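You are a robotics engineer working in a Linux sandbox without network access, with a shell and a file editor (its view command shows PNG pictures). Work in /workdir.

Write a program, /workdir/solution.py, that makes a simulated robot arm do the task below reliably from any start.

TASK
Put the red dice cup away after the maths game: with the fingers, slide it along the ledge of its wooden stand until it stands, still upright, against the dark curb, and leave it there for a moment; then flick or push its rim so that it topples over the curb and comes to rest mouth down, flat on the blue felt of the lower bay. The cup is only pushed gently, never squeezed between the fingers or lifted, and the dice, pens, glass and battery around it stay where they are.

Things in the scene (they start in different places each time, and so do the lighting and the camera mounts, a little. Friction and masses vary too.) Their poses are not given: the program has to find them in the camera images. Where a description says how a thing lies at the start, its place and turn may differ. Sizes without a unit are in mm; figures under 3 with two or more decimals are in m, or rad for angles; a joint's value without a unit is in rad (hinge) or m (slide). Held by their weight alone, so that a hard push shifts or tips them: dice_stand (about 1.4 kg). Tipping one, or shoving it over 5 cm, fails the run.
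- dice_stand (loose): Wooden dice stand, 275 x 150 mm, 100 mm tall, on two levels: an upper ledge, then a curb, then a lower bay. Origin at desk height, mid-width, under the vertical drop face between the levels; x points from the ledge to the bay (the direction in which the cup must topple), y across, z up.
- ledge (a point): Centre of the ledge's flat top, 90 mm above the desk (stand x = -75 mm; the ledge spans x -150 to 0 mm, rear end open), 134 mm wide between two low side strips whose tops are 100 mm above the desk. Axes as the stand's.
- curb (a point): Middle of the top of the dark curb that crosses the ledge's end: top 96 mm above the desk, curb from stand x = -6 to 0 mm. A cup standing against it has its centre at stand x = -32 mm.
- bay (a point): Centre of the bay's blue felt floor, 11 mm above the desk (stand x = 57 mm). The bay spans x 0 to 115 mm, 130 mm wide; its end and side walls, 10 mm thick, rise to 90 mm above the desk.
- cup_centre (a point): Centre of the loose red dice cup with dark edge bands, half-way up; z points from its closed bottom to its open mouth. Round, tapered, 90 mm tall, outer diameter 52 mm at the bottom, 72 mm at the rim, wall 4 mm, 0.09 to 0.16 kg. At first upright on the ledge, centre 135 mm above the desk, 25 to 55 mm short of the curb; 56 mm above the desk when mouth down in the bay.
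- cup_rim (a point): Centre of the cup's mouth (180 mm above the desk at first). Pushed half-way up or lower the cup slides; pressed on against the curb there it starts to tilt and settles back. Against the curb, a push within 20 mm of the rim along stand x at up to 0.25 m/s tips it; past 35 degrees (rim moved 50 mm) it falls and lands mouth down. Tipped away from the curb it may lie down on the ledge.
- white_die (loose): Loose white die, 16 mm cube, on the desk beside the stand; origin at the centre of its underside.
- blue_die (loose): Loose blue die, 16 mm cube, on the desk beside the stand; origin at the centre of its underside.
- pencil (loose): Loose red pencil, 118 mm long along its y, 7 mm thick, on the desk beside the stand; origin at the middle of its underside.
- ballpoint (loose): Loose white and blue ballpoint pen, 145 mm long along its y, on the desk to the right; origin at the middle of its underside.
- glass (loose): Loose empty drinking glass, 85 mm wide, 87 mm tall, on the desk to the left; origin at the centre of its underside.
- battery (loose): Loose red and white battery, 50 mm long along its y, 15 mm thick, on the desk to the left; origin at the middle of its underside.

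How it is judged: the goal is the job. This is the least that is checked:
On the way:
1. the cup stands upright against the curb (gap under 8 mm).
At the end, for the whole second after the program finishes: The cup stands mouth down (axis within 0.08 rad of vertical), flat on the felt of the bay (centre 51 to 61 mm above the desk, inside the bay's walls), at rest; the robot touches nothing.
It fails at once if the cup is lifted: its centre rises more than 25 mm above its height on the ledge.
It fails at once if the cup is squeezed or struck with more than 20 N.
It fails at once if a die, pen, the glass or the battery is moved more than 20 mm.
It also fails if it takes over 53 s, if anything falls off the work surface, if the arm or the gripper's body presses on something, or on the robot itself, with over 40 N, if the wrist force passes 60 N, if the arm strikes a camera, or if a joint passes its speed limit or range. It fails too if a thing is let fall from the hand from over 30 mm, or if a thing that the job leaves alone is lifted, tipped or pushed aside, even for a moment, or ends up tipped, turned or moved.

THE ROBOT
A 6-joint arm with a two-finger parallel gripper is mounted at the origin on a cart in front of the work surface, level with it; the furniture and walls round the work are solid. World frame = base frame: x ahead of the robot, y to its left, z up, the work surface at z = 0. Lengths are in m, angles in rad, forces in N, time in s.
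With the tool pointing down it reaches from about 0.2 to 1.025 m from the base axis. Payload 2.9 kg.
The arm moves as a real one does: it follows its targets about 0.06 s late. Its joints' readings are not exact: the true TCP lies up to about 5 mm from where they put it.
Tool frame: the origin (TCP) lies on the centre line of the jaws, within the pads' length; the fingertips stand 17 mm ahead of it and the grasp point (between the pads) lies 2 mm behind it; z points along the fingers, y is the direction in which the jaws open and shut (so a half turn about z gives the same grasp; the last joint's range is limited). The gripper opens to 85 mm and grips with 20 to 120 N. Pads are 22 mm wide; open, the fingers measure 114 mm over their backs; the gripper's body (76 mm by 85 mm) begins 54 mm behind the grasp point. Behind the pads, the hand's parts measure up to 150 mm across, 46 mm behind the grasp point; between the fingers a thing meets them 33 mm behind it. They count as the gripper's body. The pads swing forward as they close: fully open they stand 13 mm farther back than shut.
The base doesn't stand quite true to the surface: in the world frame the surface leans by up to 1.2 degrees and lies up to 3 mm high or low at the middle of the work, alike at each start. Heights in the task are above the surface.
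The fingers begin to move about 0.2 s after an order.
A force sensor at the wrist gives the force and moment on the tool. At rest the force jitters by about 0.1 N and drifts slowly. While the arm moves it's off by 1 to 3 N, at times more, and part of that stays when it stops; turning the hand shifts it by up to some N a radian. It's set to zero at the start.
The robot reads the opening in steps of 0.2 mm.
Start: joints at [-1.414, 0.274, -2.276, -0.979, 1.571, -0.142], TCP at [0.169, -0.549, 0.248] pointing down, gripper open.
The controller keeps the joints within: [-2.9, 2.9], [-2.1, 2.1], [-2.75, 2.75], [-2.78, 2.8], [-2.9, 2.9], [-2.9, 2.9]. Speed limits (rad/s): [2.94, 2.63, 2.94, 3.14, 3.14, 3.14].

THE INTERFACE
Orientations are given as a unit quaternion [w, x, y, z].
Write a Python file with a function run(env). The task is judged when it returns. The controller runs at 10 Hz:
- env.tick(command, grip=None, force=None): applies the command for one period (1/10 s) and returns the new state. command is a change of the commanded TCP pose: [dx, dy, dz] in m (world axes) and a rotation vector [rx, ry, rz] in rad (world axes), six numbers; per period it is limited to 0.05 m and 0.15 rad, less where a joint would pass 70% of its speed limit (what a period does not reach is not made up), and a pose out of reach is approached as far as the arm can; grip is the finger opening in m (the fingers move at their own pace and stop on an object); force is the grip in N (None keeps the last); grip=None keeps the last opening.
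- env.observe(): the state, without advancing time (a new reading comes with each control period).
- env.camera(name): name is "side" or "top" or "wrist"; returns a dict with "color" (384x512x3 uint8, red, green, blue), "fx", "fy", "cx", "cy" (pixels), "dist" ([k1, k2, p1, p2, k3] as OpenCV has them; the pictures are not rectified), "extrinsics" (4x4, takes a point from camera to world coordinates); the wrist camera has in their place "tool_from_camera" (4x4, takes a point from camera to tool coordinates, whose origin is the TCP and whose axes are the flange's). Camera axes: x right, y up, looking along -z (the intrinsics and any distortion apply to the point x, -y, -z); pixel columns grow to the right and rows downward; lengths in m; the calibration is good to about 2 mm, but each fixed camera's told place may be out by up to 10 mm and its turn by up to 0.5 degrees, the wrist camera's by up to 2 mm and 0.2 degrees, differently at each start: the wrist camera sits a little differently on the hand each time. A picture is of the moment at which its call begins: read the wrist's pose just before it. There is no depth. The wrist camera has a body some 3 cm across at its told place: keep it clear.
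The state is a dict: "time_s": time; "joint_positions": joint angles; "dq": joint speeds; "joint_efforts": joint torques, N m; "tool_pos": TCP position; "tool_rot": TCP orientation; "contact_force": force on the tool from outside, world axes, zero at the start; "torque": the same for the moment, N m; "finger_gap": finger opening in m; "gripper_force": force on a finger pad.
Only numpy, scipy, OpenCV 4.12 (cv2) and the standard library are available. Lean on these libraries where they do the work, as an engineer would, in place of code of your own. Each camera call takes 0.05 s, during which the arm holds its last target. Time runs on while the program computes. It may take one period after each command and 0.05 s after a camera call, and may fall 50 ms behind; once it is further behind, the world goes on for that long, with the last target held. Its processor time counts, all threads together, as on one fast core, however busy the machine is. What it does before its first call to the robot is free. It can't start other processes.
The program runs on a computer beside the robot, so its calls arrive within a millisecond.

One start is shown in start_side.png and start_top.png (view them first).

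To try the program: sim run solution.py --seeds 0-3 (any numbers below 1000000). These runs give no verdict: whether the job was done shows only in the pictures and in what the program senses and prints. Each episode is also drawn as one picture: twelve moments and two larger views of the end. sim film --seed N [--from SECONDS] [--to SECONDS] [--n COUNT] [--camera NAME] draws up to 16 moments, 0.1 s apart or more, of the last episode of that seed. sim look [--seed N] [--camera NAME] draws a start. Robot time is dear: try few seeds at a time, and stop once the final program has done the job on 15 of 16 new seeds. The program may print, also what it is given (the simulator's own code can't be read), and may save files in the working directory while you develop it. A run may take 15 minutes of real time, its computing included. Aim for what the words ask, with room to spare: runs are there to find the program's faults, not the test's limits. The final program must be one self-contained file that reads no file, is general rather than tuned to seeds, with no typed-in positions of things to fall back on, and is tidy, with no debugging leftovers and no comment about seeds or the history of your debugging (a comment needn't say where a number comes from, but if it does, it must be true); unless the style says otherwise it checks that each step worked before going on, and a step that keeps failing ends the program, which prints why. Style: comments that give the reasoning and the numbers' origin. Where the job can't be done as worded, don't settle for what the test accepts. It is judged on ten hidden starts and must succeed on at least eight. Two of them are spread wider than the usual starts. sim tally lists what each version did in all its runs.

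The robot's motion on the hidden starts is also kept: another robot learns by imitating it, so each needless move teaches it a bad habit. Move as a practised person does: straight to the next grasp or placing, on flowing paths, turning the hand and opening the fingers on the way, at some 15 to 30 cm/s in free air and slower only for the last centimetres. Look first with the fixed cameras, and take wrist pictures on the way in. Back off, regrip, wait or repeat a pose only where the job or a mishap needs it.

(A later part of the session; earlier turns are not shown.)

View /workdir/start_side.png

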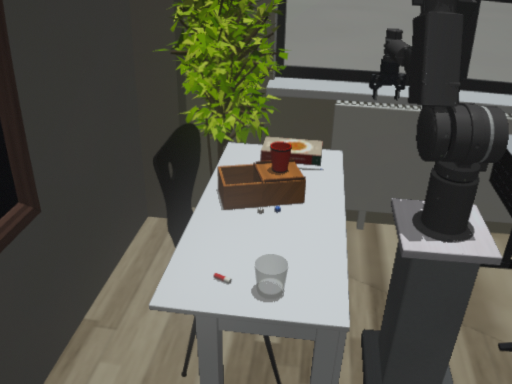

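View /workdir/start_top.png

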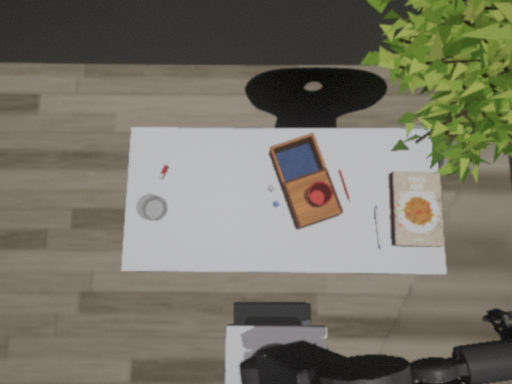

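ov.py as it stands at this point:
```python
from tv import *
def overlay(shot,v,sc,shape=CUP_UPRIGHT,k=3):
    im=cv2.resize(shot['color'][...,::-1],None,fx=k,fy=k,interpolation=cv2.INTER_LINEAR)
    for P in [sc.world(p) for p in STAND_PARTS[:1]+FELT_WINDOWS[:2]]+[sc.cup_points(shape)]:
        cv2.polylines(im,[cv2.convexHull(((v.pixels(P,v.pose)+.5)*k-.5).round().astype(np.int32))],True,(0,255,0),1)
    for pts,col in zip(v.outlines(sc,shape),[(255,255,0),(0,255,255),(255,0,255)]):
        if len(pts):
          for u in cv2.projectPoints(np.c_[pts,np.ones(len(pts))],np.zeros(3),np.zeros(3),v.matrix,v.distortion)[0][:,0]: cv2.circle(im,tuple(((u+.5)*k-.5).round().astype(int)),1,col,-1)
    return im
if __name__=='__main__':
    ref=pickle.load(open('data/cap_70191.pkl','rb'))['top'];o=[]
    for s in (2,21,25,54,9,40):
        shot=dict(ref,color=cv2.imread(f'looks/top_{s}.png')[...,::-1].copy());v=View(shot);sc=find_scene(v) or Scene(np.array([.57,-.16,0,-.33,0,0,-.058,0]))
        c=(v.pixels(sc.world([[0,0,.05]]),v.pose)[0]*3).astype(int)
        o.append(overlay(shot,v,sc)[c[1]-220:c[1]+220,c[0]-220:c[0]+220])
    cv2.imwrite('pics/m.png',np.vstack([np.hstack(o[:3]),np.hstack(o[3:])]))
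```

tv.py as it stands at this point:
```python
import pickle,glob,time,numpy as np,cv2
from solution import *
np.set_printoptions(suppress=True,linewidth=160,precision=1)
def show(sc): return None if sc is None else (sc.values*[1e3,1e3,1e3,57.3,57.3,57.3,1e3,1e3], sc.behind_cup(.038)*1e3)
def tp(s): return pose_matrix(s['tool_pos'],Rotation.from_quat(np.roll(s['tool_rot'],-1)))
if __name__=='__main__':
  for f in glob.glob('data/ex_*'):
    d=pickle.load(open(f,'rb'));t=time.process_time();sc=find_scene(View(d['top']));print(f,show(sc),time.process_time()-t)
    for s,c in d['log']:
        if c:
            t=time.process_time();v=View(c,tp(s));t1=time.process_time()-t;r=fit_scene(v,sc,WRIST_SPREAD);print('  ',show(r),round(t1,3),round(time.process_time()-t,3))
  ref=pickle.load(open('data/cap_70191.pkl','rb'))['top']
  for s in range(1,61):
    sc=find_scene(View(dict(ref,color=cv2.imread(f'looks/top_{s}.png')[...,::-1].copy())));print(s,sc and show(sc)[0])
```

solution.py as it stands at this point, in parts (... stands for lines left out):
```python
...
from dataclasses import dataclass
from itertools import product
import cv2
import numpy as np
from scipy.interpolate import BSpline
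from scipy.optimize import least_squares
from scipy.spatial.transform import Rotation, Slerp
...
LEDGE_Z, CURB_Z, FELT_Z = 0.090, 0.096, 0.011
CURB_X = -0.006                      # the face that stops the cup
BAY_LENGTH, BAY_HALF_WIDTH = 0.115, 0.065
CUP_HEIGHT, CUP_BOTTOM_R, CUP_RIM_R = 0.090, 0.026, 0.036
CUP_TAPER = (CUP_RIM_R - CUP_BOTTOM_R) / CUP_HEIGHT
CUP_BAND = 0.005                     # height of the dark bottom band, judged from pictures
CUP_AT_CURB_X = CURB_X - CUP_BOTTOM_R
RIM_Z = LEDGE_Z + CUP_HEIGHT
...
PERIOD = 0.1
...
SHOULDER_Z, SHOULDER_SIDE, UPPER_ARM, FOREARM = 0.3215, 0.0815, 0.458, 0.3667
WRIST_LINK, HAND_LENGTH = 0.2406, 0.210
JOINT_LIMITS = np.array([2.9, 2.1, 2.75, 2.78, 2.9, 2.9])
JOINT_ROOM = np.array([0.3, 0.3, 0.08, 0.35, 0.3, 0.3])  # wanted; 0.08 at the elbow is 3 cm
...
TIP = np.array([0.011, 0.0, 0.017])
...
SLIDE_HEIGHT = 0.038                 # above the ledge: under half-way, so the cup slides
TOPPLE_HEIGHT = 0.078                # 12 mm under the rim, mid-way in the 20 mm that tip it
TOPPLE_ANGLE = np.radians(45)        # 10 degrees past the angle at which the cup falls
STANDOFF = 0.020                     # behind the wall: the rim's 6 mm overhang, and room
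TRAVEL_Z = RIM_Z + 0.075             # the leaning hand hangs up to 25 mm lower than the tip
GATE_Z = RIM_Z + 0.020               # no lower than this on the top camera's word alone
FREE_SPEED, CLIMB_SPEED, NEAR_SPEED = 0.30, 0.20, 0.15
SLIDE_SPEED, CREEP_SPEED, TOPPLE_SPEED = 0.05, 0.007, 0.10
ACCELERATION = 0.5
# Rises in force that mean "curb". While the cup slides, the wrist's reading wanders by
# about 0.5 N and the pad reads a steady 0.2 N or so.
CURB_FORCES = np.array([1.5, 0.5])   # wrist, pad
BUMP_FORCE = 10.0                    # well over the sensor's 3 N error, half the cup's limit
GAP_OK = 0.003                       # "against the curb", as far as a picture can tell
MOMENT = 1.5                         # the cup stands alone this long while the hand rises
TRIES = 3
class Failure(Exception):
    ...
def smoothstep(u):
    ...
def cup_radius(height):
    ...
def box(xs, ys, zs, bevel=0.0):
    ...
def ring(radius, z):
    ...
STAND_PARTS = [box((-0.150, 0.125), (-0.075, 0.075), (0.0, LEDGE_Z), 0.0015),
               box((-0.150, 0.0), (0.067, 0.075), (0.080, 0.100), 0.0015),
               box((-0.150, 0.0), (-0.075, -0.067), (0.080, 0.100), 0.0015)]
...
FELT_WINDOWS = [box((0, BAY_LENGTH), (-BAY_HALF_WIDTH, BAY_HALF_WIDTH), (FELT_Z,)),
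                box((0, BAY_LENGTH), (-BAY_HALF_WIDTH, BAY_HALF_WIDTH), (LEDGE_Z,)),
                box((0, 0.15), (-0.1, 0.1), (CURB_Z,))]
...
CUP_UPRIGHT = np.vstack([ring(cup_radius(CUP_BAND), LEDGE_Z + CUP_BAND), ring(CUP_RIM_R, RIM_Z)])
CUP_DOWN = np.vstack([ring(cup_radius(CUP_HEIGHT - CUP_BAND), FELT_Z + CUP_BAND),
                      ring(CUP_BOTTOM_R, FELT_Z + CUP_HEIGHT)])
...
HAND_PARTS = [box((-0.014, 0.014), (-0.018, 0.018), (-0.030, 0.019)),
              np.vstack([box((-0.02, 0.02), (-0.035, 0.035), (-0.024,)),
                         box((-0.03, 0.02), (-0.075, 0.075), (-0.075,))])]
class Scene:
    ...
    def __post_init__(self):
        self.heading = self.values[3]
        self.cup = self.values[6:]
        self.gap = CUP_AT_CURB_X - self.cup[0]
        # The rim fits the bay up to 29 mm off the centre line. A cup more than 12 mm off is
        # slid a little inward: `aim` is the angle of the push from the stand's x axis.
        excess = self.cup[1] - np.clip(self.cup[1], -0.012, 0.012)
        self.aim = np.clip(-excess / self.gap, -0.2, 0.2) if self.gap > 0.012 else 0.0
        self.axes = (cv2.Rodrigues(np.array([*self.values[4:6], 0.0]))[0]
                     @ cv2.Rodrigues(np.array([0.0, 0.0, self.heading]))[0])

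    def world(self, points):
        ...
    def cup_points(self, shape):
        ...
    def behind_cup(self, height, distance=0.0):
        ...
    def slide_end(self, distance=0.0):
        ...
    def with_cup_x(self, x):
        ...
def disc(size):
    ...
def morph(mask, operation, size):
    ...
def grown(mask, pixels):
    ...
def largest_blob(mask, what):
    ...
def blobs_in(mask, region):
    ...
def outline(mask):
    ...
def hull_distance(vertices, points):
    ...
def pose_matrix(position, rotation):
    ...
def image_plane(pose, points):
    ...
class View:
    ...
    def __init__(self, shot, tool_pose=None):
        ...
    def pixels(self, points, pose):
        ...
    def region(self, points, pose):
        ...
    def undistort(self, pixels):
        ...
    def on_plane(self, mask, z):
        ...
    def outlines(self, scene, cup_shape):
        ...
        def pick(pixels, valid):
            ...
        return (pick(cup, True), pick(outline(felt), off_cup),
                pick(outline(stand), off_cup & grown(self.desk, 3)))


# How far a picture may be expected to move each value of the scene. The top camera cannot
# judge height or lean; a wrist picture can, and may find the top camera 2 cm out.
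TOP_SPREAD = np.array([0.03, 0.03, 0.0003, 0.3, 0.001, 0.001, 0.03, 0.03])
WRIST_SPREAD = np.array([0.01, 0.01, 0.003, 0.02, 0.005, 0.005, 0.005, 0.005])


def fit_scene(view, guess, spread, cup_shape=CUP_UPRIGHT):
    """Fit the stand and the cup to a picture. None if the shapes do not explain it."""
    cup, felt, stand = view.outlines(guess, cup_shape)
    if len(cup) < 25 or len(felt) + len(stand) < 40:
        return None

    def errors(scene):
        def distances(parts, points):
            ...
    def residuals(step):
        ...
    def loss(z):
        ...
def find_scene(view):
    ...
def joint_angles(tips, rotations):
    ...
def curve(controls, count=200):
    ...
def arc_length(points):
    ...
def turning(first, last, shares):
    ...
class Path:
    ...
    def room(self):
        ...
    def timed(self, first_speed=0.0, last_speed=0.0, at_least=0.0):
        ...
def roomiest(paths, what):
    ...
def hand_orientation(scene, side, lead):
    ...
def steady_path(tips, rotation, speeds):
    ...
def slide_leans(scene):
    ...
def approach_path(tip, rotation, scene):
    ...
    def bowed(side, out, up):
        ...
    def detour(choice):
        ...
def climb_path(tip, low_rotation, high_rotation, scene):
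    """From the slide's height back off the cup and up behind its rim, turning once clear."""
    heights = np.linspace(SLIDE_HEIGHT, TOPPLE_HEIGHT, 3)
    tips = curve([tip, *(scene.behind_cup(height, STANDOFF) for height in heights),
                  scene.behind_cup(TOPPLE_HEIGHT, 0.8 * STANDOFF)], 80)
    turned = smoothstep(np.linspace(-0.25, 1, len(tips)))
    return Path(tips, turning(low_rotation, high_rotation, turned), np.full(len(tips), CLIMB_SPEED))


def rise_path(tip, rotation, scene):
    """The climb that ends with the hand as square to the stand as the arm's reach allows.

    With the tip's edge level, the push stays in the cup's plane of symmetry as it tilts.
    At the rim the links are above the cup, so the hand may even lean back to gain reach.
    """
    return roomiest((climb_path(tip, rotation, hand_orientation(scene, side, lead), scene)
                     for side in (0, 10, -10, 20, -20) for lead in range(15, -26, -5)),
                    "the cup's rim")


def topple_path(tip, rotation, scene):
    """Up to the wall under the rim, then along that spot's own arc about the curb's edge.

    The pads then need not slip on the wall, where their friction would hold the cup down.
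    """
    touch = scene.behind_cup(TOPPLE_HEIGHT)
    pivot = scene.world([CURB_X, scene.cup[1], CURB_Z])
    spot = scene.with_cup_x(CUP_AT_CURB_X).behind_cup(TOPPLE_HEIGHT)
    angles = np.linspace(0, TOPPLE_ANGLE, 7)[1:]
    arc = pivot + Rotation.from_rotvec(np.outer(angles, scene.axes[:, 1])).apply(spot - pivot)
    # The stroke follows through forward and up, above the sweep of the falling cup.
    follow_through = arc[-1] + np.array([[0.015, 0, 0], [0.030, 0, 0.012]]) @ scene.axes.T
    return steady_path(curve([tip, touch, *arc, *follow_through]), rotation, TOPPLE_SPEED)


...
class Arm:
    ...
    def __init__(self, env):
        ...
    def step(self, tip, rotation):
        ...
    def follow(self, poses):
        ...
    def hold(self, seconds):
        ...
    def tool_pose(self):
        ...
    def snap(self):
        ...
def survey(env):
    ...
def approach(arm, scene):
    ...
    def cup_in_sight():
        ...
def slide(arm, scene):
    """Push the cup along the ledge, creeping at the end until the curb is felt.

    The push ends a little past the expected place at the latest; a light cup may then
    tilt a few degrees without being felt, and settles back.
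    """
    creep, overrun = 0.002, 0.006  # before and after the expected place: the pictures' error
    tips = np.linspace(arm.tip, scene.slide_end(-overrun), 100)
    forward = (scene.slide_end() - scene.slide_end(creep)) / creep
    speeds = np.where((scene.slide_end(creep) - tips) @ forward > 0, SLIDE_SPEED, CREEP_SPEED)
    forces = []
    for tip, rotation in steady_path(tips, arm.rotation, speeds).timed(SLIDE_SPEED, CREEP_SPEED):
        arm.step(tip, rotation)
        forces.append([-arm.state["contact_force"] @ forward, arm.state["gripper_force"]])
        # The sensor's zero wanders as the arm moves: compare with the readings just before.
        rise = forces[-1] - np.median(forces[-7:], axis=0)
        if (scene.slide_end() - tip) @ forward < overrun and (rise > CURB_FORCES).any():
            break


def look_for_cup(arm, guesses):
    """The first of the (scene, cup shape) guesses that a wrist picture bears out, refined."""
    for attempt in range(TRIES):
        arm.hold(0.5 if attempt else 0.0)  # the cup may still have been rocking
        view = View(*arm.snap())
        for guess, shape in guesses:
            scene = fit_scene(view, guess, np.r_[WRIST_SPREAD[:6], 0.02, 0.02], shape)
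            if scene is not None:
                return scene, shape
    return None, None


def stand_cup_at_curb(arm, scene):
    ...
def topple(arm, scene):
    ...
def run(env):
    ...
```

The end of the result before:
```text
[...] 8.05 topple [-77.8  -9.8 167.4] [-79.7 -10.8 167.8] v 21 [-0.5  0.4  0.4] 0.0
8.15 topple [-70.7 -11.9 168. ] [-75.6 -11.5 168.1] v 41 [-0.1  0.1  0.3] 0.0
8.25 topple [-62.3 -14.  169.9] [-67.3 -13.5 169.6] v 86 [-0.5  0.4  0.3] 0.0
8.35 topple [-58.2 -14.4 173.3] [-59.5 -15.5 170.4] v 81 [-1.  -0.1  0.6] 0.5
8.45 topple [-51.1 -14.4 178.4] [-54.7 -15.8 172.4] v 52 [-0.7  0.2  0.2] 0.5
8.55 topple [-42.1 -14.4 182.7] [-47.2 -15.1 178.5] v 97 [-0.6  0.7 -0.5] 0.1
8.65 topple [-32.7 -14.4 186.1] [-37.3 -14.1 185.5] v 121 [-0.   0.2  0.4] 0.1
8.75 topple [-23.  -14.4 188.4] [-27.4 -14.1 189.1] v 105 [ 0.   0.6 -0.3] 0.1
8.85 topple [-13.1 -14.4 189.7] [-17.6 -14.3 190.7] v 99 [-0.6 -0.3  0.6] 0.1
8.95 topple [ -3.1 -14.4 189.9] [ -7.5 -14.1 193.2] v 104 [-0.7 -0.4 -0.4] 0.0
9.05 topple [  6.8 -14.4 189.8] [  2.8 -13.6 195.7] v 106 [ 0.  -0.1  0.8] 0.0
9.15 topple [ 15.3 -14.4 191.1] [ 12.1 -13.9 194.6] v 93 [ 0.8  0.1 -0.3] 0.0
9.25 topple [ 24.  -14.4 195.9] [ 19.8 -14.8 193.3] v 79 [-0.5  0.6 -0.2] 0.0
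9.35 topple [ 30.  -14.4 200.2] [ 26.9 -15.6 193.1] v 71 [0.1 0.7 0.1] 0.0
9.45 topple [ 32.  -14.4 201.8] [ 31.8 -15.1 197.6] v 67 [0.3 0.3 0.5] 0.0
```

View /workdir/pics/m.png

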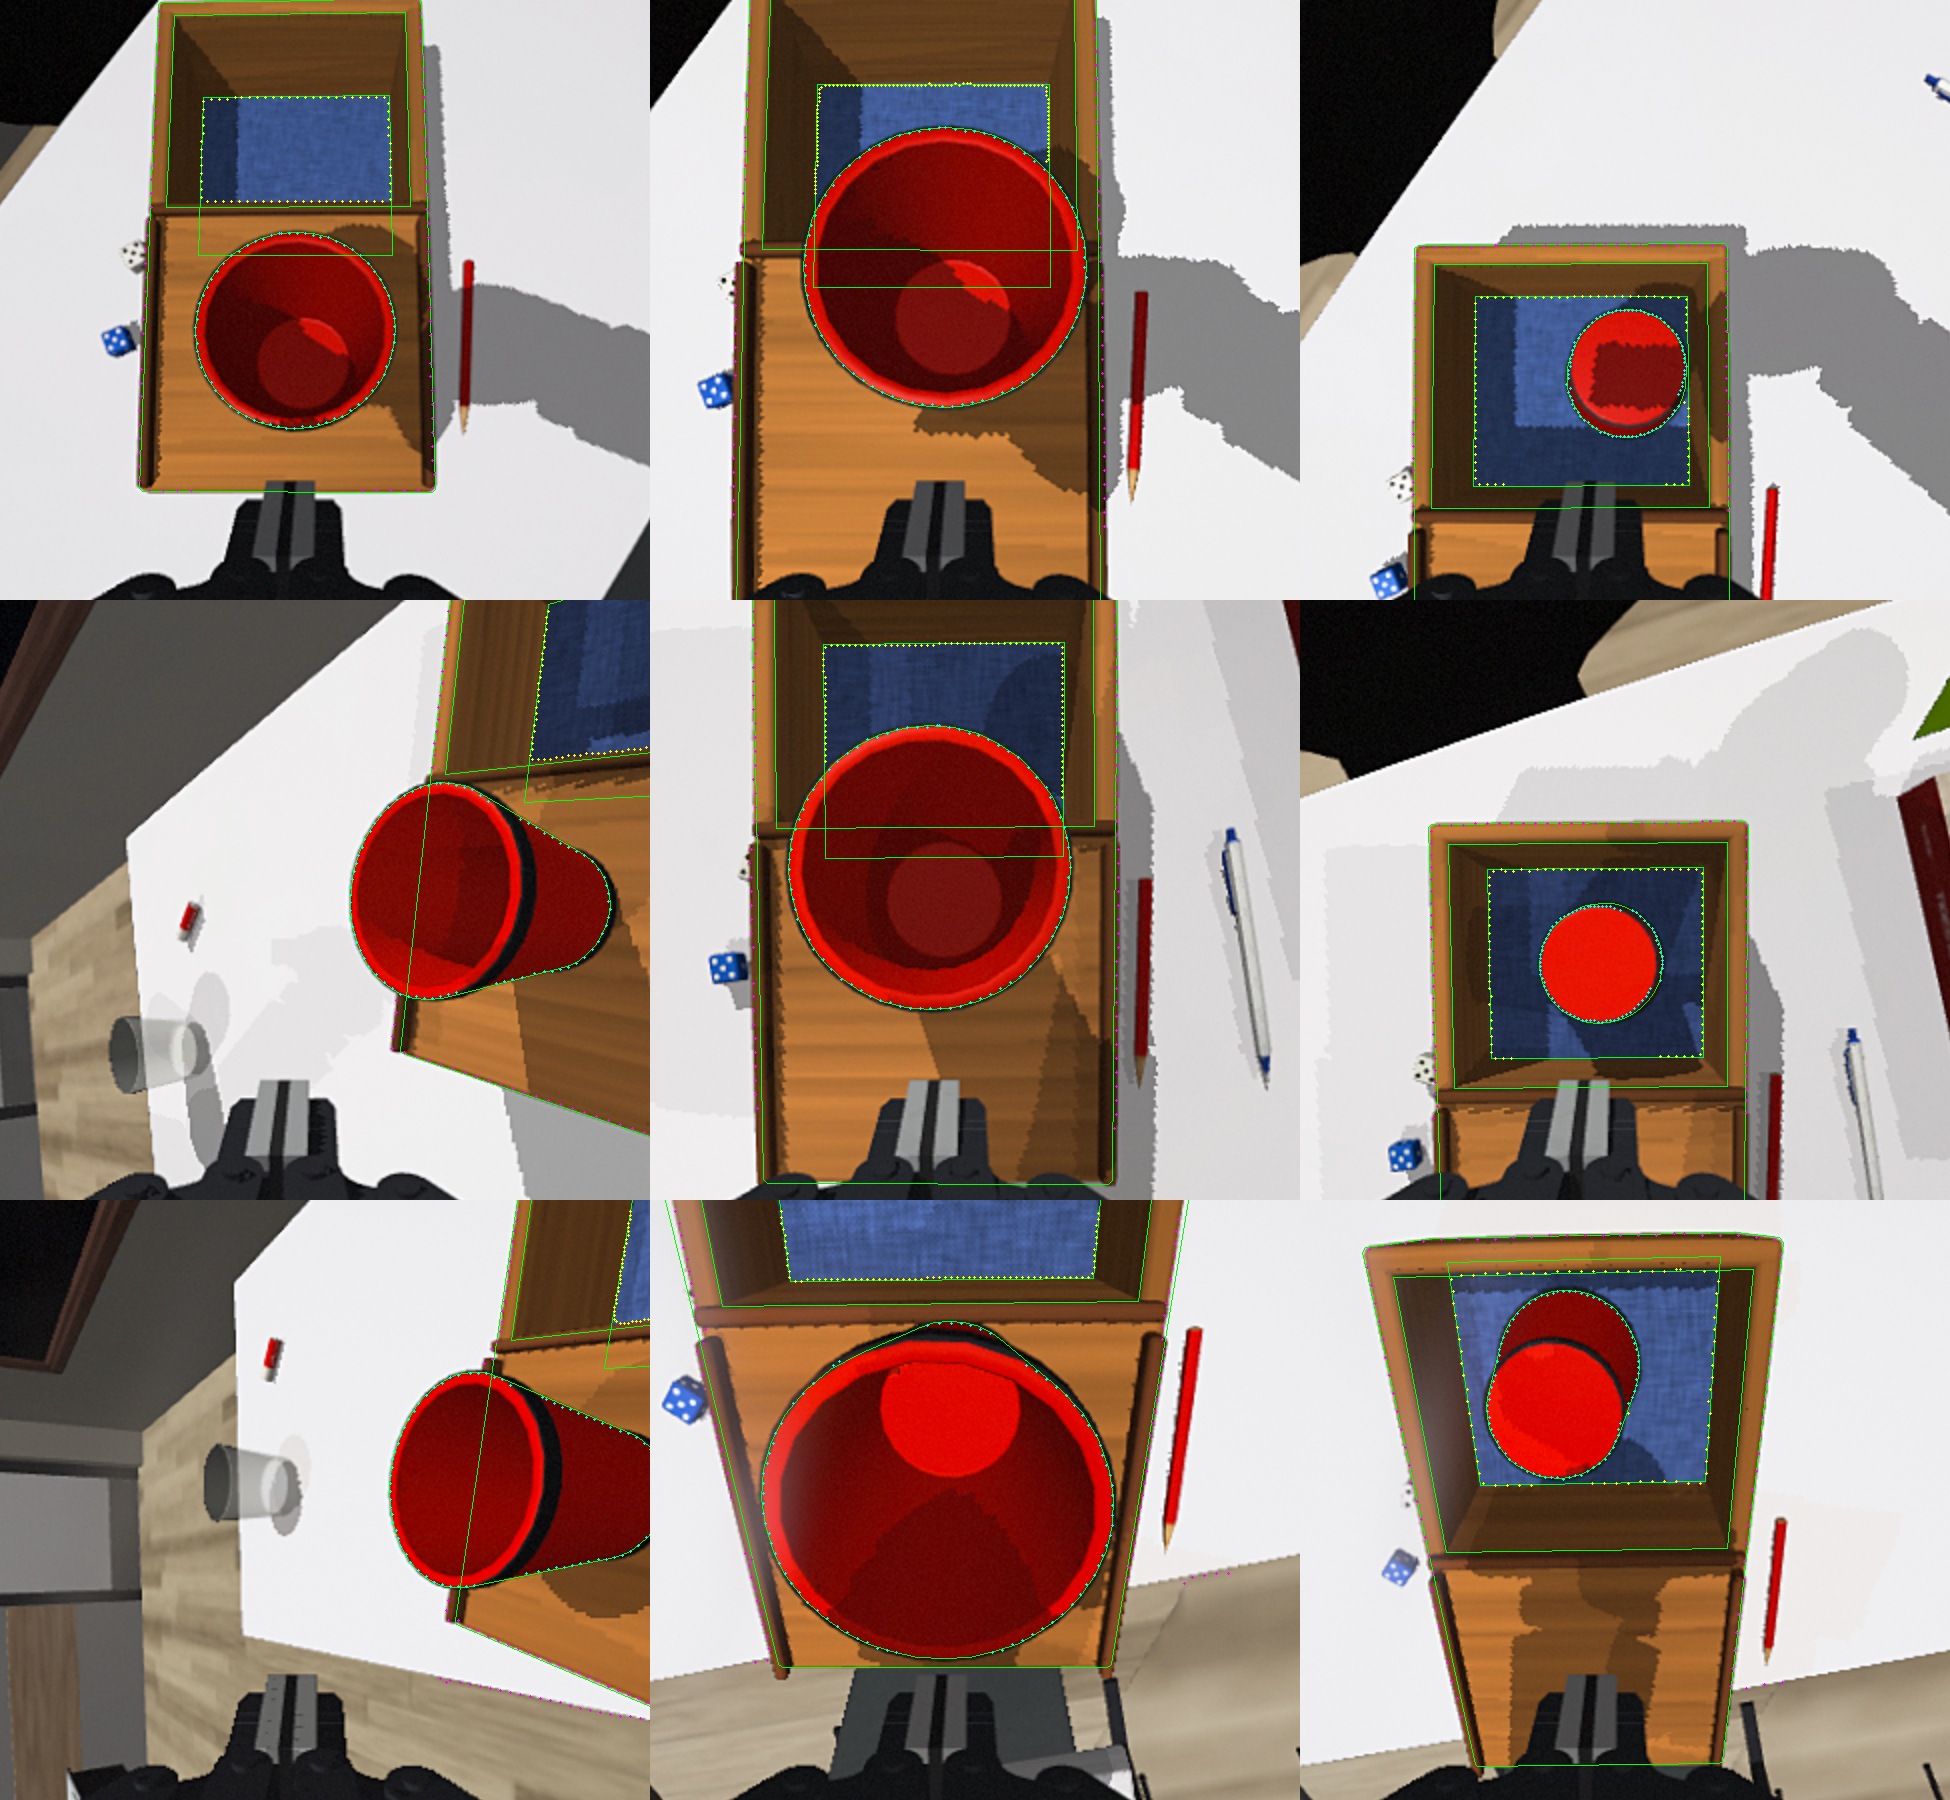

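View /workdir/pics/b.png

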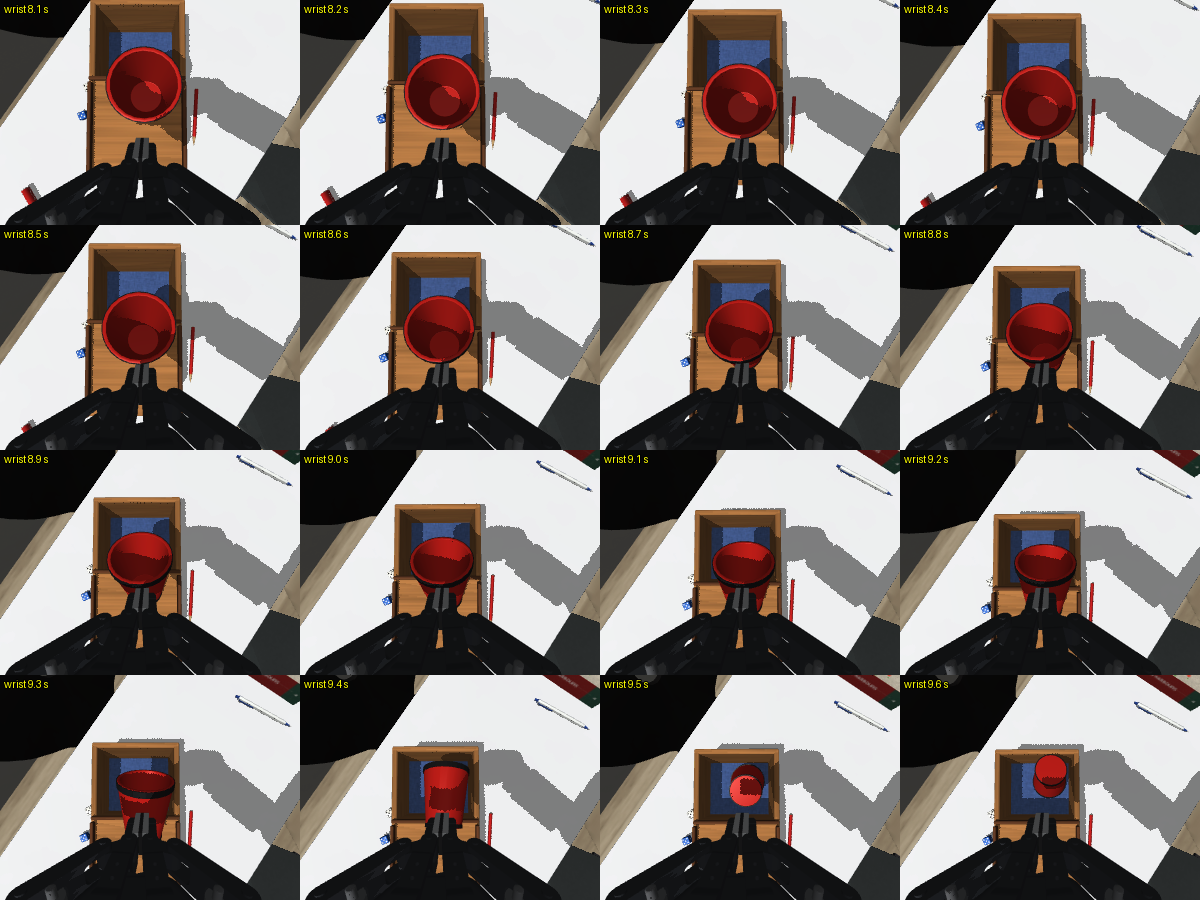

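```bash
cd /workdir; f=$(sim film --seed 2 --from 5.3 --to 6.8 --n 16 --camera wrist| grep -o '/work.*png'); cp $f pics/b.png
cat > z.py <<'E'
from ov import *
o=[]
for key in ['617_22','592_-162','651_48','560_51','532_65','541_-114']:
    d=pickle.load(open(f'data/run_{key}.pkl','rb'))
    i,g,sp,down,r=d['fits'][-2];n,s,c=d['pics'][i];v=View(c,tp(s));sc=Scene(r);k=3
    im=cv2.resize(c['color'][...,::-1],None,fx=k,fy=k,interpolation=cv2.INTER_CUBIC);im=(255*(im/255)**.7).astype(np.uint8)
    for P in (sc.cup_points(ring(.0224,.094)),sc.world(box((-.006,0),(-.075,.075),(.096,)))):
        cv2.polylines(im,[cv2.convexHull(((v.pixels(P,v.pose)+.5)*k-.5).round().astype(np.int32))],True,(0,255,0),1)
    o.append(im[50:650,450:1050])
    L=[((tp(s)@[*TIP,1])[:3]-r[:3])@sc.axes*1e3 for _,s,st in d['log'] if st=='slide'];print(key,r[6:]*1e3,L[-1],[round(s['gripper_force'],2) for _,s,st in d['log'] if st=='slide'])
cv2.imwrite('pics/m.png',np.vstack([np.hstack(o[:3]),np.hstack(o[3:])]))
E
python3 z.py
```

View /workdir/pics/m.png

View /workdir/pics/b.png

```text
617_22 [-27.9 -14.4] [-55.9  -8.9 127.3] [0.0, 0.0, 0.07, 0.19, 0.2, 0.21, 0.21, 0.21, 0.21, 0.21, 0.21, 0.21, 0.18, 0.2, 0.2, 0.19, 0.15, 0.15, 0.2, 0.21, 0.63, 2.3]
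592_-162 [-28.8  -4.6] [-59.4  -4.6 130.4] [0.0, 0.0, 0.18, 0.16, 0.17, 0.17, 0.17, 0.17, 0.14, 0.55, 0.21, 1.36]
651_48 [-31.6   9.4] [-60.3   4.1 128. ] [0.0, 0.0, 0.04, 0.11, 0.14, 0.15, 0.14, 0.13, 0.12, 0.11, 0.1, 0.1, 0.09, 0.12, 0.12, 0.13, 0.13, 0.12, 0.12, 0.12, 0.13, 0.13, 0.13]
560_51 [-31.4  11.2] [-60.9  10.4 128.8] [0.0, 0.0, 0.06, 0.23, 0.22, 0.17, 0.15, 0.21, 0.21, 0.22, 0.22, 0.22, 0.22, 0.22, 0.22, 0.22]
532_65 [-31.6  -8.1] [-60.  -15.2 127.7] [0.0, 0.0, 0.15, 0.19, 0.19, 0.19, 0.19, 0.19, 0.19, 0.19, 0.18, 0.18, 0.16, 0.17, 0.16, 0.16, 1.96]
541_-114 [-32.1  10.4] [-60.7  14.  127.7] [0.0, 0.0, 0.15, 0.31, 0.29, 0.3, 0.27, 0.25, 0.24, 0.24, 0.23, 0.23, 0.22, 0.22, 0.22, 0.2, 0.24, 0.23, 0.26, 0.19, 0.19, 0.26, 0.28, 2.53]
```

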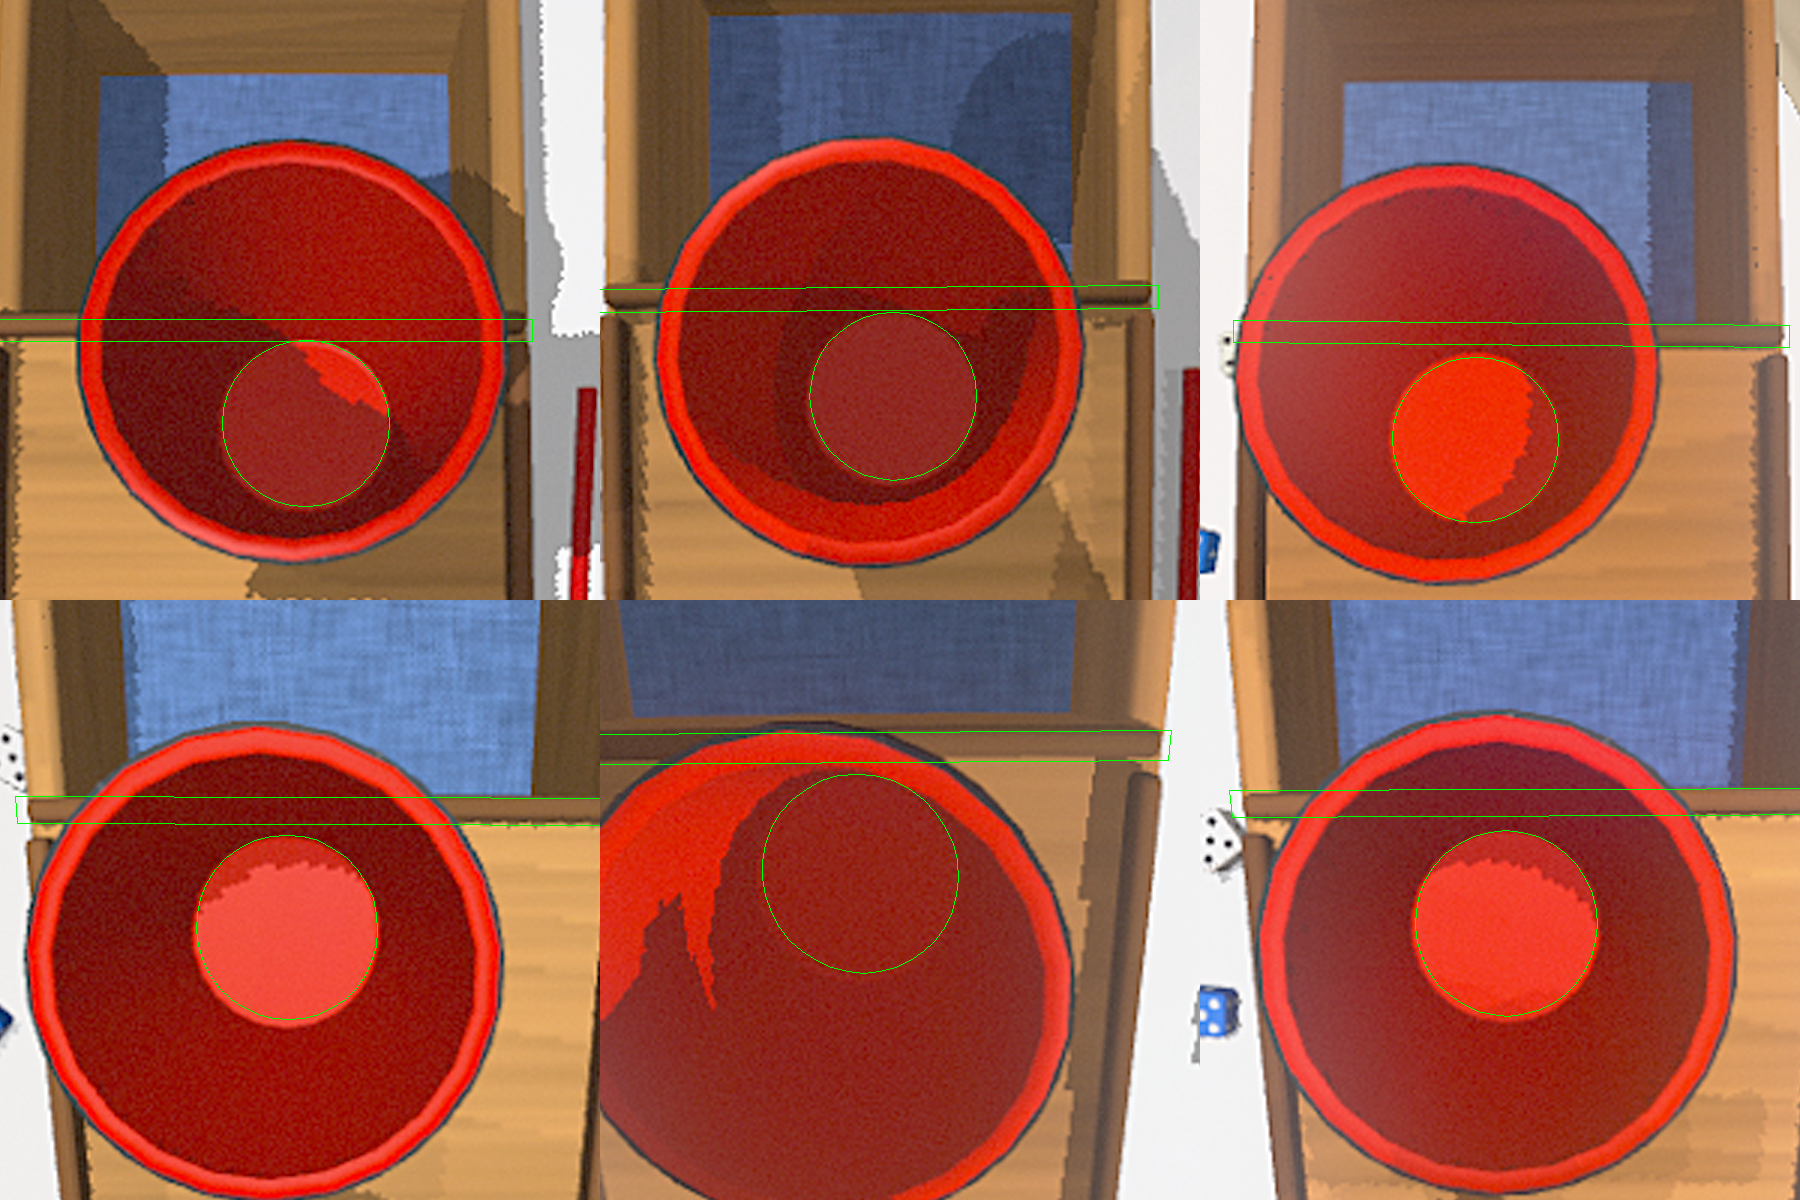

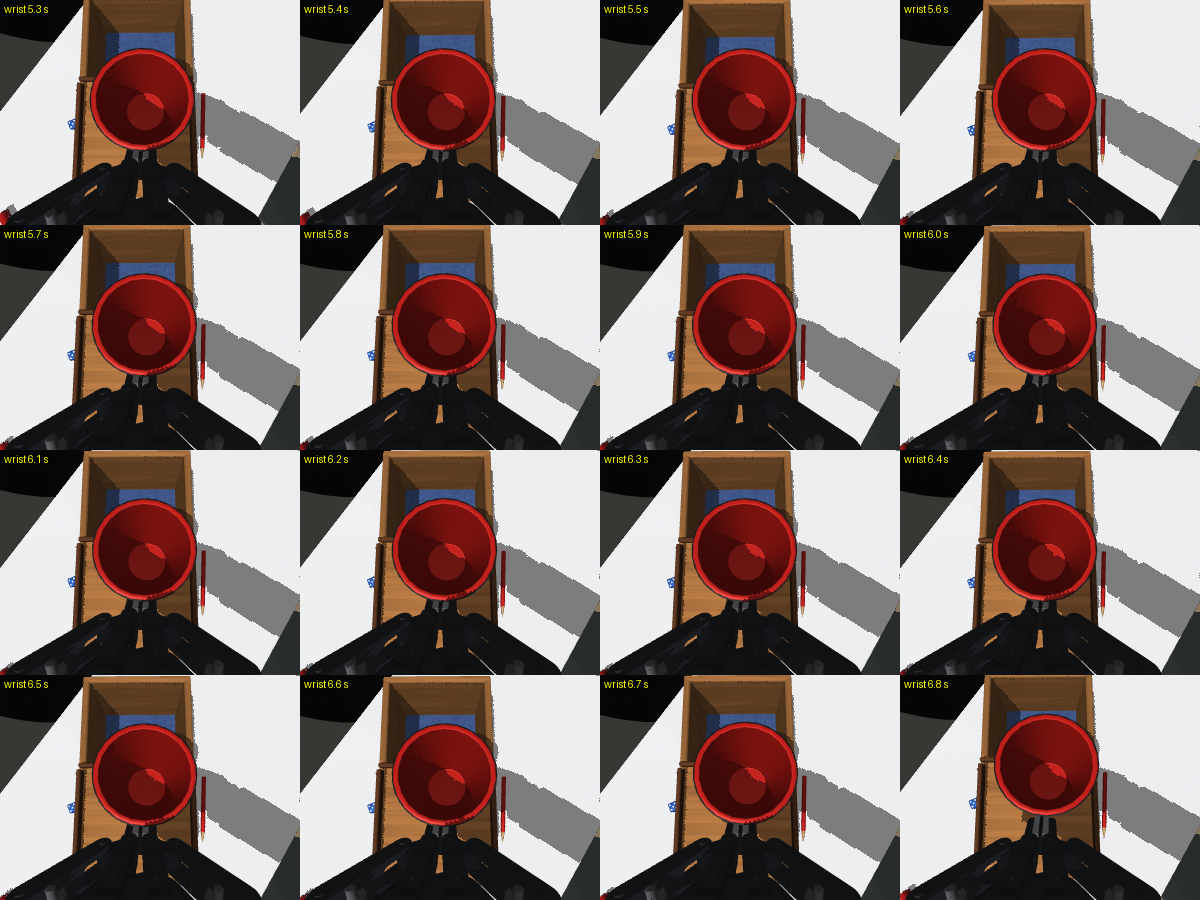

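```bash
cd /workdir; cat > ed.py <<'E'
s=open('solution.py').read()
def between(a,b,new):
    global s
    i=s.index(a);j=s.index(b,i);s=s[:i]+new+s[j:]
def rep(a,b):
    global s
    assert s.count(a)==1,a
    s=s.replace(a,b)
def save(): open('solution.py','w').write(s)
E
python3 - <<'E'
from ed import *
rep("A cup more than 12 mm off","A cup more than 6 mm off");rep("-0.012, 0.012)\n        self.aim","-0.006, 0.006)\n        self.aim")
rep("0.05, 0.007, 0.10","0.05, 0.007, 0.17")
rep("creep, overrun = 0.002, 0.006","creep, overrun = 0.003, 0.006")
between("    heights = np.linspace(SLIDE_HEIGHT","    turned = smoothstep(np.linspace",'''    # It ends 12 mm low, so that the stroke meets the wall already rising, as the wall will.
    heights = np.linspace(SLIDE_HEIGHT, TOPPLE_HEIGHT - 0.012, 3)
    tips = curve([tip, *(scene.behind_cup(height, STANDOFF) for height in heights)], 80)
''')
between("    With the tip's edge level","def topple_path",'''    A level edge stays flat on the wall as the cup tilts. The lead is never negative: a pad
    that leans over the rim presses it down and jams the cup against the curb.
    """
    sides = sorted(range(-60, 61, 10), key=abs)
    return roomiest((climb_path(tip, rotation, hand_orientation(scene, side, lead), scene)
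                     for side in sides for lead in (19, 9, 0)), "the cup's rim")


''')
between("    return steady_path(curve([tip, touch","\n\n\n# ====",'''    # A slanted edge meets the tilting wall with its lower end, about 6 mm from the middle.
    edge = rotation.apply([0, 1, 0])
    lower_end = -edge * 0.006 * np.clip(edge[2] / 0.3, -1, 1)
    lined_up = scene.behind_cup(TOPPLE_HEIGHT - 0.008, 0.6 * STANDOFF)
    stroke = np.array([lined_up, touch, *arc, *follow_through]) - lower_end
    return steady_path(curve([tip, *stroke]), rotation, TOPPLE_SPEED)''')
rep("np.r_[WRIST_SPREAD[:6], 0.02, 0.02]","CHECK_SPREAD")
rep("0.005, 0.005, 0.005, 0.005])\n","""0.005, 0.005, 0.005, 0.005])
# After a push the cup has moved, and it hides too much of the stand to judge the lean anew.
CHECK_SPREAD = np.array([0.005, 0.005, 0.003, 0.01, 0.0003, 0.0003, 0.02, 0.02])
""")
save()
E
python3 - <<'E'
from tv import *
for f in glob.glob('data/run_*'):
    d=pickle.load(open(f,'rb'));i,g,sp,down,r=d['fits'][-2];n,s,c=d['pics'][i]
    print(show(Scene(r))[0],show(fit_scene(View(c,tp(s)),Scene(g),CHECK_SPREAD))[0])
E
OPENBLAS_NUM_THREADS=1 python3 tp.py | tail -26; cat solution.py harness.py > dev.py; for s in 36 2 24 18; do sim run dev.py --seeds $s; done
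```

```text
[531.2  81.2  -0.8   3.3   0.1  -0.2 -31.6  -8.1] [531.2  81.4  -0.9   3.2   0.4  -0.1 -31.9  -7.5]
[ 502.9 -108.4   -2.2  -12.9   -0.1   -0.4  -31.4   -6.5] [ 502.8 -108.4   -2.3  -13.    -0.    -0.3  -31.8   -6.3]
[555.2  51.4  -0.2 -17.2   0.   -0.4 -31.4  11.2] [554.4  51.7  -0.4 -17.3   0.1   0.2 -32.2  10.8]
[605.7  29.   -3.3 -56.2  -0.7  -0.2 -27.9 -14.4] [606.2  28.7  -3.2 -56.3  -0.1   0.  -30.3 -14.4]
[658.1  34.2  -1.6  61.6   0.4   0.  -31.6   9.4] [658.1  34.2  -1.6  61.6   0.5  -0.  -31.2   9.4]
[ 594.3 -156.    -1.9  -17.7   -0.3   -0.9  -28.8   -4.6] [ 594.8 -155.8   -1.9  -17.8    0.1   -0.6  -30.6   -3.9]
[ 540.4 -107.3   -0.7  -20.9   -0.    -0.2  -32.1   10.4] [ 539.9 -107.3   -0.6  -20.7   -0.5    0.2  -32.3    8.7]
[529. 248. -30. -92.] (-4, 19) (0, 19) room 1.00 1.00 1.00 T 46 9 12 dq 0.8 0.6 cup 15 18 20 stand 19 cpu 0.042 0.001
[489. 101.  74. -58.] (11, 21) (10, 19) room 1.00 1.00 1.00 T 41 9 12 dq 0.9 0.5 cup 15 18 20 stand 17 cpu 0.007 0.003
[492. -89. -58. -70.] (-22, 18) (-10, 0) room 1.00 1.00 1.00 T 36 11 12 dq 0.9 0.8 cup 15 15 20 stand 16 cpu 0.010 0.003
[450. -22.  66. -75.] (10, 19) (10, 19) room 1.00 1.00 1.00 T 38 8 12 dq 1.0 0.5 cup 15 20 20 stand 17 cpu 0.006 0.003
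[452.  37.   4. -96.] (-66, -7) (-60, 0) room 0.85 0.05 0.06 T 40 9 13 dq 1.6 1.9 cup 14 17 20 stand 15 cpu 0.023 0.014
[ 474. -197.   44.  -56.] (0, 19) (0, 19) room 1.00 1.00 1.00 T 34 8 12 dq 1.1 0.5 cup 15 20 20 stand 19 cpu 0.007 0.001
[ 459. -116.   28.  -91.] (30, 17) (20, 9) room 1.00 1.00 1.00 T 33 9 13 dq 1.1 0.6 cup 15 19 20 stand 16 cpu 0.006 0.006
[476. 233. -69. -78.] (-2, 19) (0, 19) room 1.00 1.00 1.00 T 46 8 12 dq 1.1 0.3 cup 15 20 20 stand 19 cpu 0.015 0.001
[451. -25. -70. -67.] (-20, 22) (-10, 0) room 1.00 1.00 1.00 T 37 12 12 dq 0.9 0.7 cup 15 15 20 stand 16 cpu 0.010 0.003
[464. 193.  -4. -59.] (-42, 7) (-20, 0) room 1.00 1.00 1.00 T 43 11 13 dq 1.0 0.9 cup 15 14 20 stand 17 cpu 0.040 0.006
[ 495. -143.  -68.  -97.] (-8, 18) (-10, 19) room 1.00 1.00 1.00 T 35 9 12 dq 1.0 0.4 cup 15 18 20 stand 18 cpu 0.012 0.003
[478.  23. -22. -70.] (-50, 8) (-30, 0) room 1.00 1.00 1.00 T 38 11 13 dq 0.9 0.7 cup 14 15 20 stand 18 cpu 0.017 0.007
[483.   7.   0. -64.] (52, -2) (50, 0) room 1.00 1.00 1.00 T 37 9 13 dq 0.9 0.5 cup 14 16 20 stand 18 cpu 0.006 0.012
[ 475. -111.   20.  -78.] (42, 18) (20, 0) room 1.00 1.00 1.00 T 34 13 13 dq 0.9 0.7 cup 14 15 20 stand 18 cpu 0.006 0.006
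[451. 233.  19. -78.] (-61, -4) (-50, 0) room 0.50 1.00 1.00 T 45 9 13 dq 1.1 1.5 cup 14 17 20 stand 19 cpu 0.039 0.011
[476.  95.  27. -97.] (54, 9) (30, 0) room 1.00 1.00 1.00 T 39 12 13 dq 0.9 1.0 cup 14 15 20 stand 19 cpu 0.006 0.008
[463. -54.  32. -65.] (30, 17) (20, 0) room 1.00 1.00 1.00 T 35 11 13 dq 1.0 0.7 cup 15 15 20 stand 16 cpu 0.006 0.006
[465. 195. -27. -68.] (-24, 16) (-10, 9) room 1.00 1.00 1.00 T 43 10 12 dq 1.0 0.9 cup 15 17 20 stand 16 cpu 0.036 0.002
[488. -55.  19. -90.] (40, 13) (20, 0) room 1.00 1.00 1.00 T 35 11 13 dq 0.9 0.8 cup 14 15 20 stand 17 cpu 0.006 0.006
[465.  44. -25. -82.] (-53, 13) (-30, 0) room 1.00 1.00 1.00 T 39 12 13 dq 1.0 0.7 cup 14 16 20 stand 19 cpu 0.021 0.007
[485. 183. -23. -68.] (-24, 15) (-10, 9) room 1.00 1.00 1.00 T 43 10 12 dq 0.9 0.9 cup 15 17 20 stand 16 cpu 0.038 0.002
[499. 180.  -5. -56.] (-38, 8) (-20, 0) room 1.00 1.00 1.00 T 43 11 13 dq 0.9 0.8 cup 15 15 20 stand 17 cpu 0.037 0.005
[470. 139.  27. -79.] (58, 12) (40, 0) room 1.00 1.00 1.00 T 40 11 13 dq 0.9 0.6 cup 14 17 20 stand 16 cpu 0.005 0.010
[482. -68.  17. -74.] (34, 11) (20, 0) room 1.00 1.00 1.00 T 35 11 13 dq 0.9 0.8 cup 15 15 20 stand 16 cpu 0.006 0.006
[ 463. -167.   -2.  -81.] (45, 10) (30, 0) room 1.00 1.00 1.00 T 32 10 13 dq 0.9 0.6 cup 14 15 20 stand 18 cpu 0.006 0.008
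[ 475. -145.   28.  -69.] (25, 22) (10, 0) room 1.00 1.00 1.00 T 33 12 12 dq 1.0 0.7 cup 15 15 20 stand 16 cpu 0.006 0.004
seed 36: ran (9.8 s)
  peaks (forces smoothed over 0.04 s; joint_speed as a share of its limit): {'wrist_N': 5.33, 'joint_speed': 0.3}
  printed:
    t 0.00   [ 494.1 -112.1    0.   -13.3   -0.     0.   -67.8   -2.2] [398.2 -91.8 128. ]
    t 2.20 approach  [ 505.4 -108.2   -3.7  -13.5    0.4   -0.2  -69.4   -2. ] [407.5 -87.8 124.1]
    t 2.65 approach  [ 505.4 -108.1   -2.9  -13.4   -0.    -0.3  -69.2   -3.4] [407.3 -88.3 124.6]
    t 6.40 after_slide  [ 504.7 -108.8   -2.3  -13.6   -0.    -0.3  -32.3   -5.4] [442.  -99.4 125.4]
    t 8.45 topple down [ 505.3 -108.3   -3.   -13.3   -0.    -0.3   64.8   20.2] [542.9 -96.6 125.1]
    Done: the cup stands mouth down in the bay.
    key 499_-115
    slide [60.2 -2.9 -0.2] [-0.2 -0.1  0.4  0.4  0.8  0.3  0.8  0.  -0.2  0.2  0.4  1.   2. ]
    topple [50.  -0.1 -0.2] [-0.7  0.1  0.5  0.2  0.6  0.3  0.3 -0.5 -0.4 -1.1 -0.8 -0.2 -0.6 -0.4 -0.6 -0.4 -0.4 -0.3 -0.3 -0.4]
seed 36 drawn, picture: /workdir/pics/film_12_36.png
1 run
seed 2: ran (11.3 s)
  peaks (forces smoothed over 0.04 s; joint_speed as a share of its limit): {'wrist_N': 3.6, 'joint_speed': 0.26}
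  printed:
    t 0.00   [615.1  28.1   0.  -56.2  -0.   -0.  -85.8  -9. ] [541.7 118.5 128. ]
    t 3.10 approach  [605.9  29.1  -4.2 -55.7   0.    0.  -85.5  -7.4] [533.9 120.1 123.8]
    t 3.55 approach  [606.1  28.4  -5.  -56.   -0.2   0.  -84.7  -8.6] [533.5 118.5 122.7]
    t 8.00 after_slide  [605.9  28.3  -3.4 -56.   -0.2   0.  -30.4  -9.3] [564.4  73.9 124.4]
    t 9.95 topple down [605.6  27.7  -2.4 -55.9  -0.2   0.   62.8 -14.3] [612.1  -6.8 125.8]
    Done: the cup stands mouth down in the bay.
    key 617_22
    slide [  1.4 -19.1   3.4] [0.3 1.1 0.2 0.3 0.8 0.6 0.9 0.1 0.7 1.  1.2 0.9 0.7 0.4 0.5 0.6 0.5 0.7 0.6 0.3 0.6 1.9]
    topple [  0.1 -19.    0.2] [ 0.   1.   0.8 -0.7  0.7 -0.1 -0.2  0.   0.2  0.1 -0.9 -0.1  0.2  0.3  0.3  0.2  0.2  0.2  0.3]
seed 2 drawn, picture: /workdir/pics/film_13_2.png
1 run
seed 24: ran (9.8 s)
  peaks (forces smoothed over 0.04 s; joint_speed as a share of its limit): {'wrist_N': 3.23, 'joint_speed': 0.27}
  printed:
    t 0.00   [500.9 -68.3   0.    0.9  -0.   -0.  -77.7  -8. ] [393.1 -79.3 128. ]
    t 2.30 approach  [515.1 -79.2  -1.6   1.   -0.2  -0.2 -78.2  -8.8] [406.4 -91.3 126.1]
    t 2.75 approach  [515.4 -79.7  -0.6   0.8   0.4  -0.4 -78.6  -7.7] [405.9 -90.9 126.6]
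    t 6.40 after_slide  [514.8 -79.3  -0.8   1.2   0.4  -0.4 -31.6  -6.7] [452.2 -88.2 126.7]
    t 8.45 topple down [515.4 -79.3  -1.5   1.2   0.4  -0.4  69.9 -25.9] [ 554.7 -105.3  126.6]
    Done: the cup stands mouth down in the bay.
    key 506_-72
    slide [50.7 -5.   1.4] [-0.  -0.7  0.3  0.4  0.6  0.6  0.6 -0.2  0.5  0.2  0.1  4.7]
    topple [29.9 -0.2 -0.1] [-0.5 -0.1  0.6  0.2  0.4 -0.2 -0.9  0.4 -0.8 -0.4 -0.2 -0.3 -0.5 -0.  -0.2 -0.1 -0.1 -0.  -0.1 -0.2]
seed 24 drawn, picture: /workdir/pics/film_14_24.png
1 run
seed 18: ran (11.3 s)
  peaks (forces smoothed over 0.04 s; joint_speed as a share of its limit): {'wrist_N': 3.48, 'joint_speed': 0.3}
  printed:
    t 0.00   [500.8 -49.9  -0.  -57.1  -0.   -0.  -86.8  -2. ] [435.6  47.3 127.9]
    t 2.60 approach  [498.8 -56.   -2.8 -56.7   0.1  -0.5 -88.5   0.8] [433.1  43.5 124.7]
    t 3.05 approach  [498.3 -56.4  -1.6 -56.8   0.4  -0.3 -89.    0.5] [432.6  42.8 126.6]
    t 7.80 after_slide  [492.9 -49.1   0.  -56.5   0.3  -0.3 -20.9   5. ] [468.1  -4.5 128.1]
    t 9.95 topple down [499.1 -58.4  -0.4 -57.    0.3  -0.3  66.4  -1.5] [516.8 -90.4 127.5]
    Done: the cup stands mouth down in the bay.
    key 503_-54
    slide [-19.9 -19.2   0. ] [-0.8 -0.5 -1.  -0.5 -0.2 -0.2 -0.1 -0.4 -0.6 -0.1 -0.1  0.1 -0.7 -0.6 -0.5 -0.6 -0.5 -0.7 -0.2  0.2  0.   0.2 -0.2  2.7]
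    topple [-10.   -0.1   0.4] [-0.4 -0.4  0.2 -0.6 -0.5  0.7  0.9  1.1 -0.2 -1.1 -1.1  0.6 -0.6 -0.2 -0.5 -0.4 -0.4 -0.5 -0.4 -0.1 -0.3]
seed 18 drawn, picture: /workdir/pics/film_15_18.png
1 run
```

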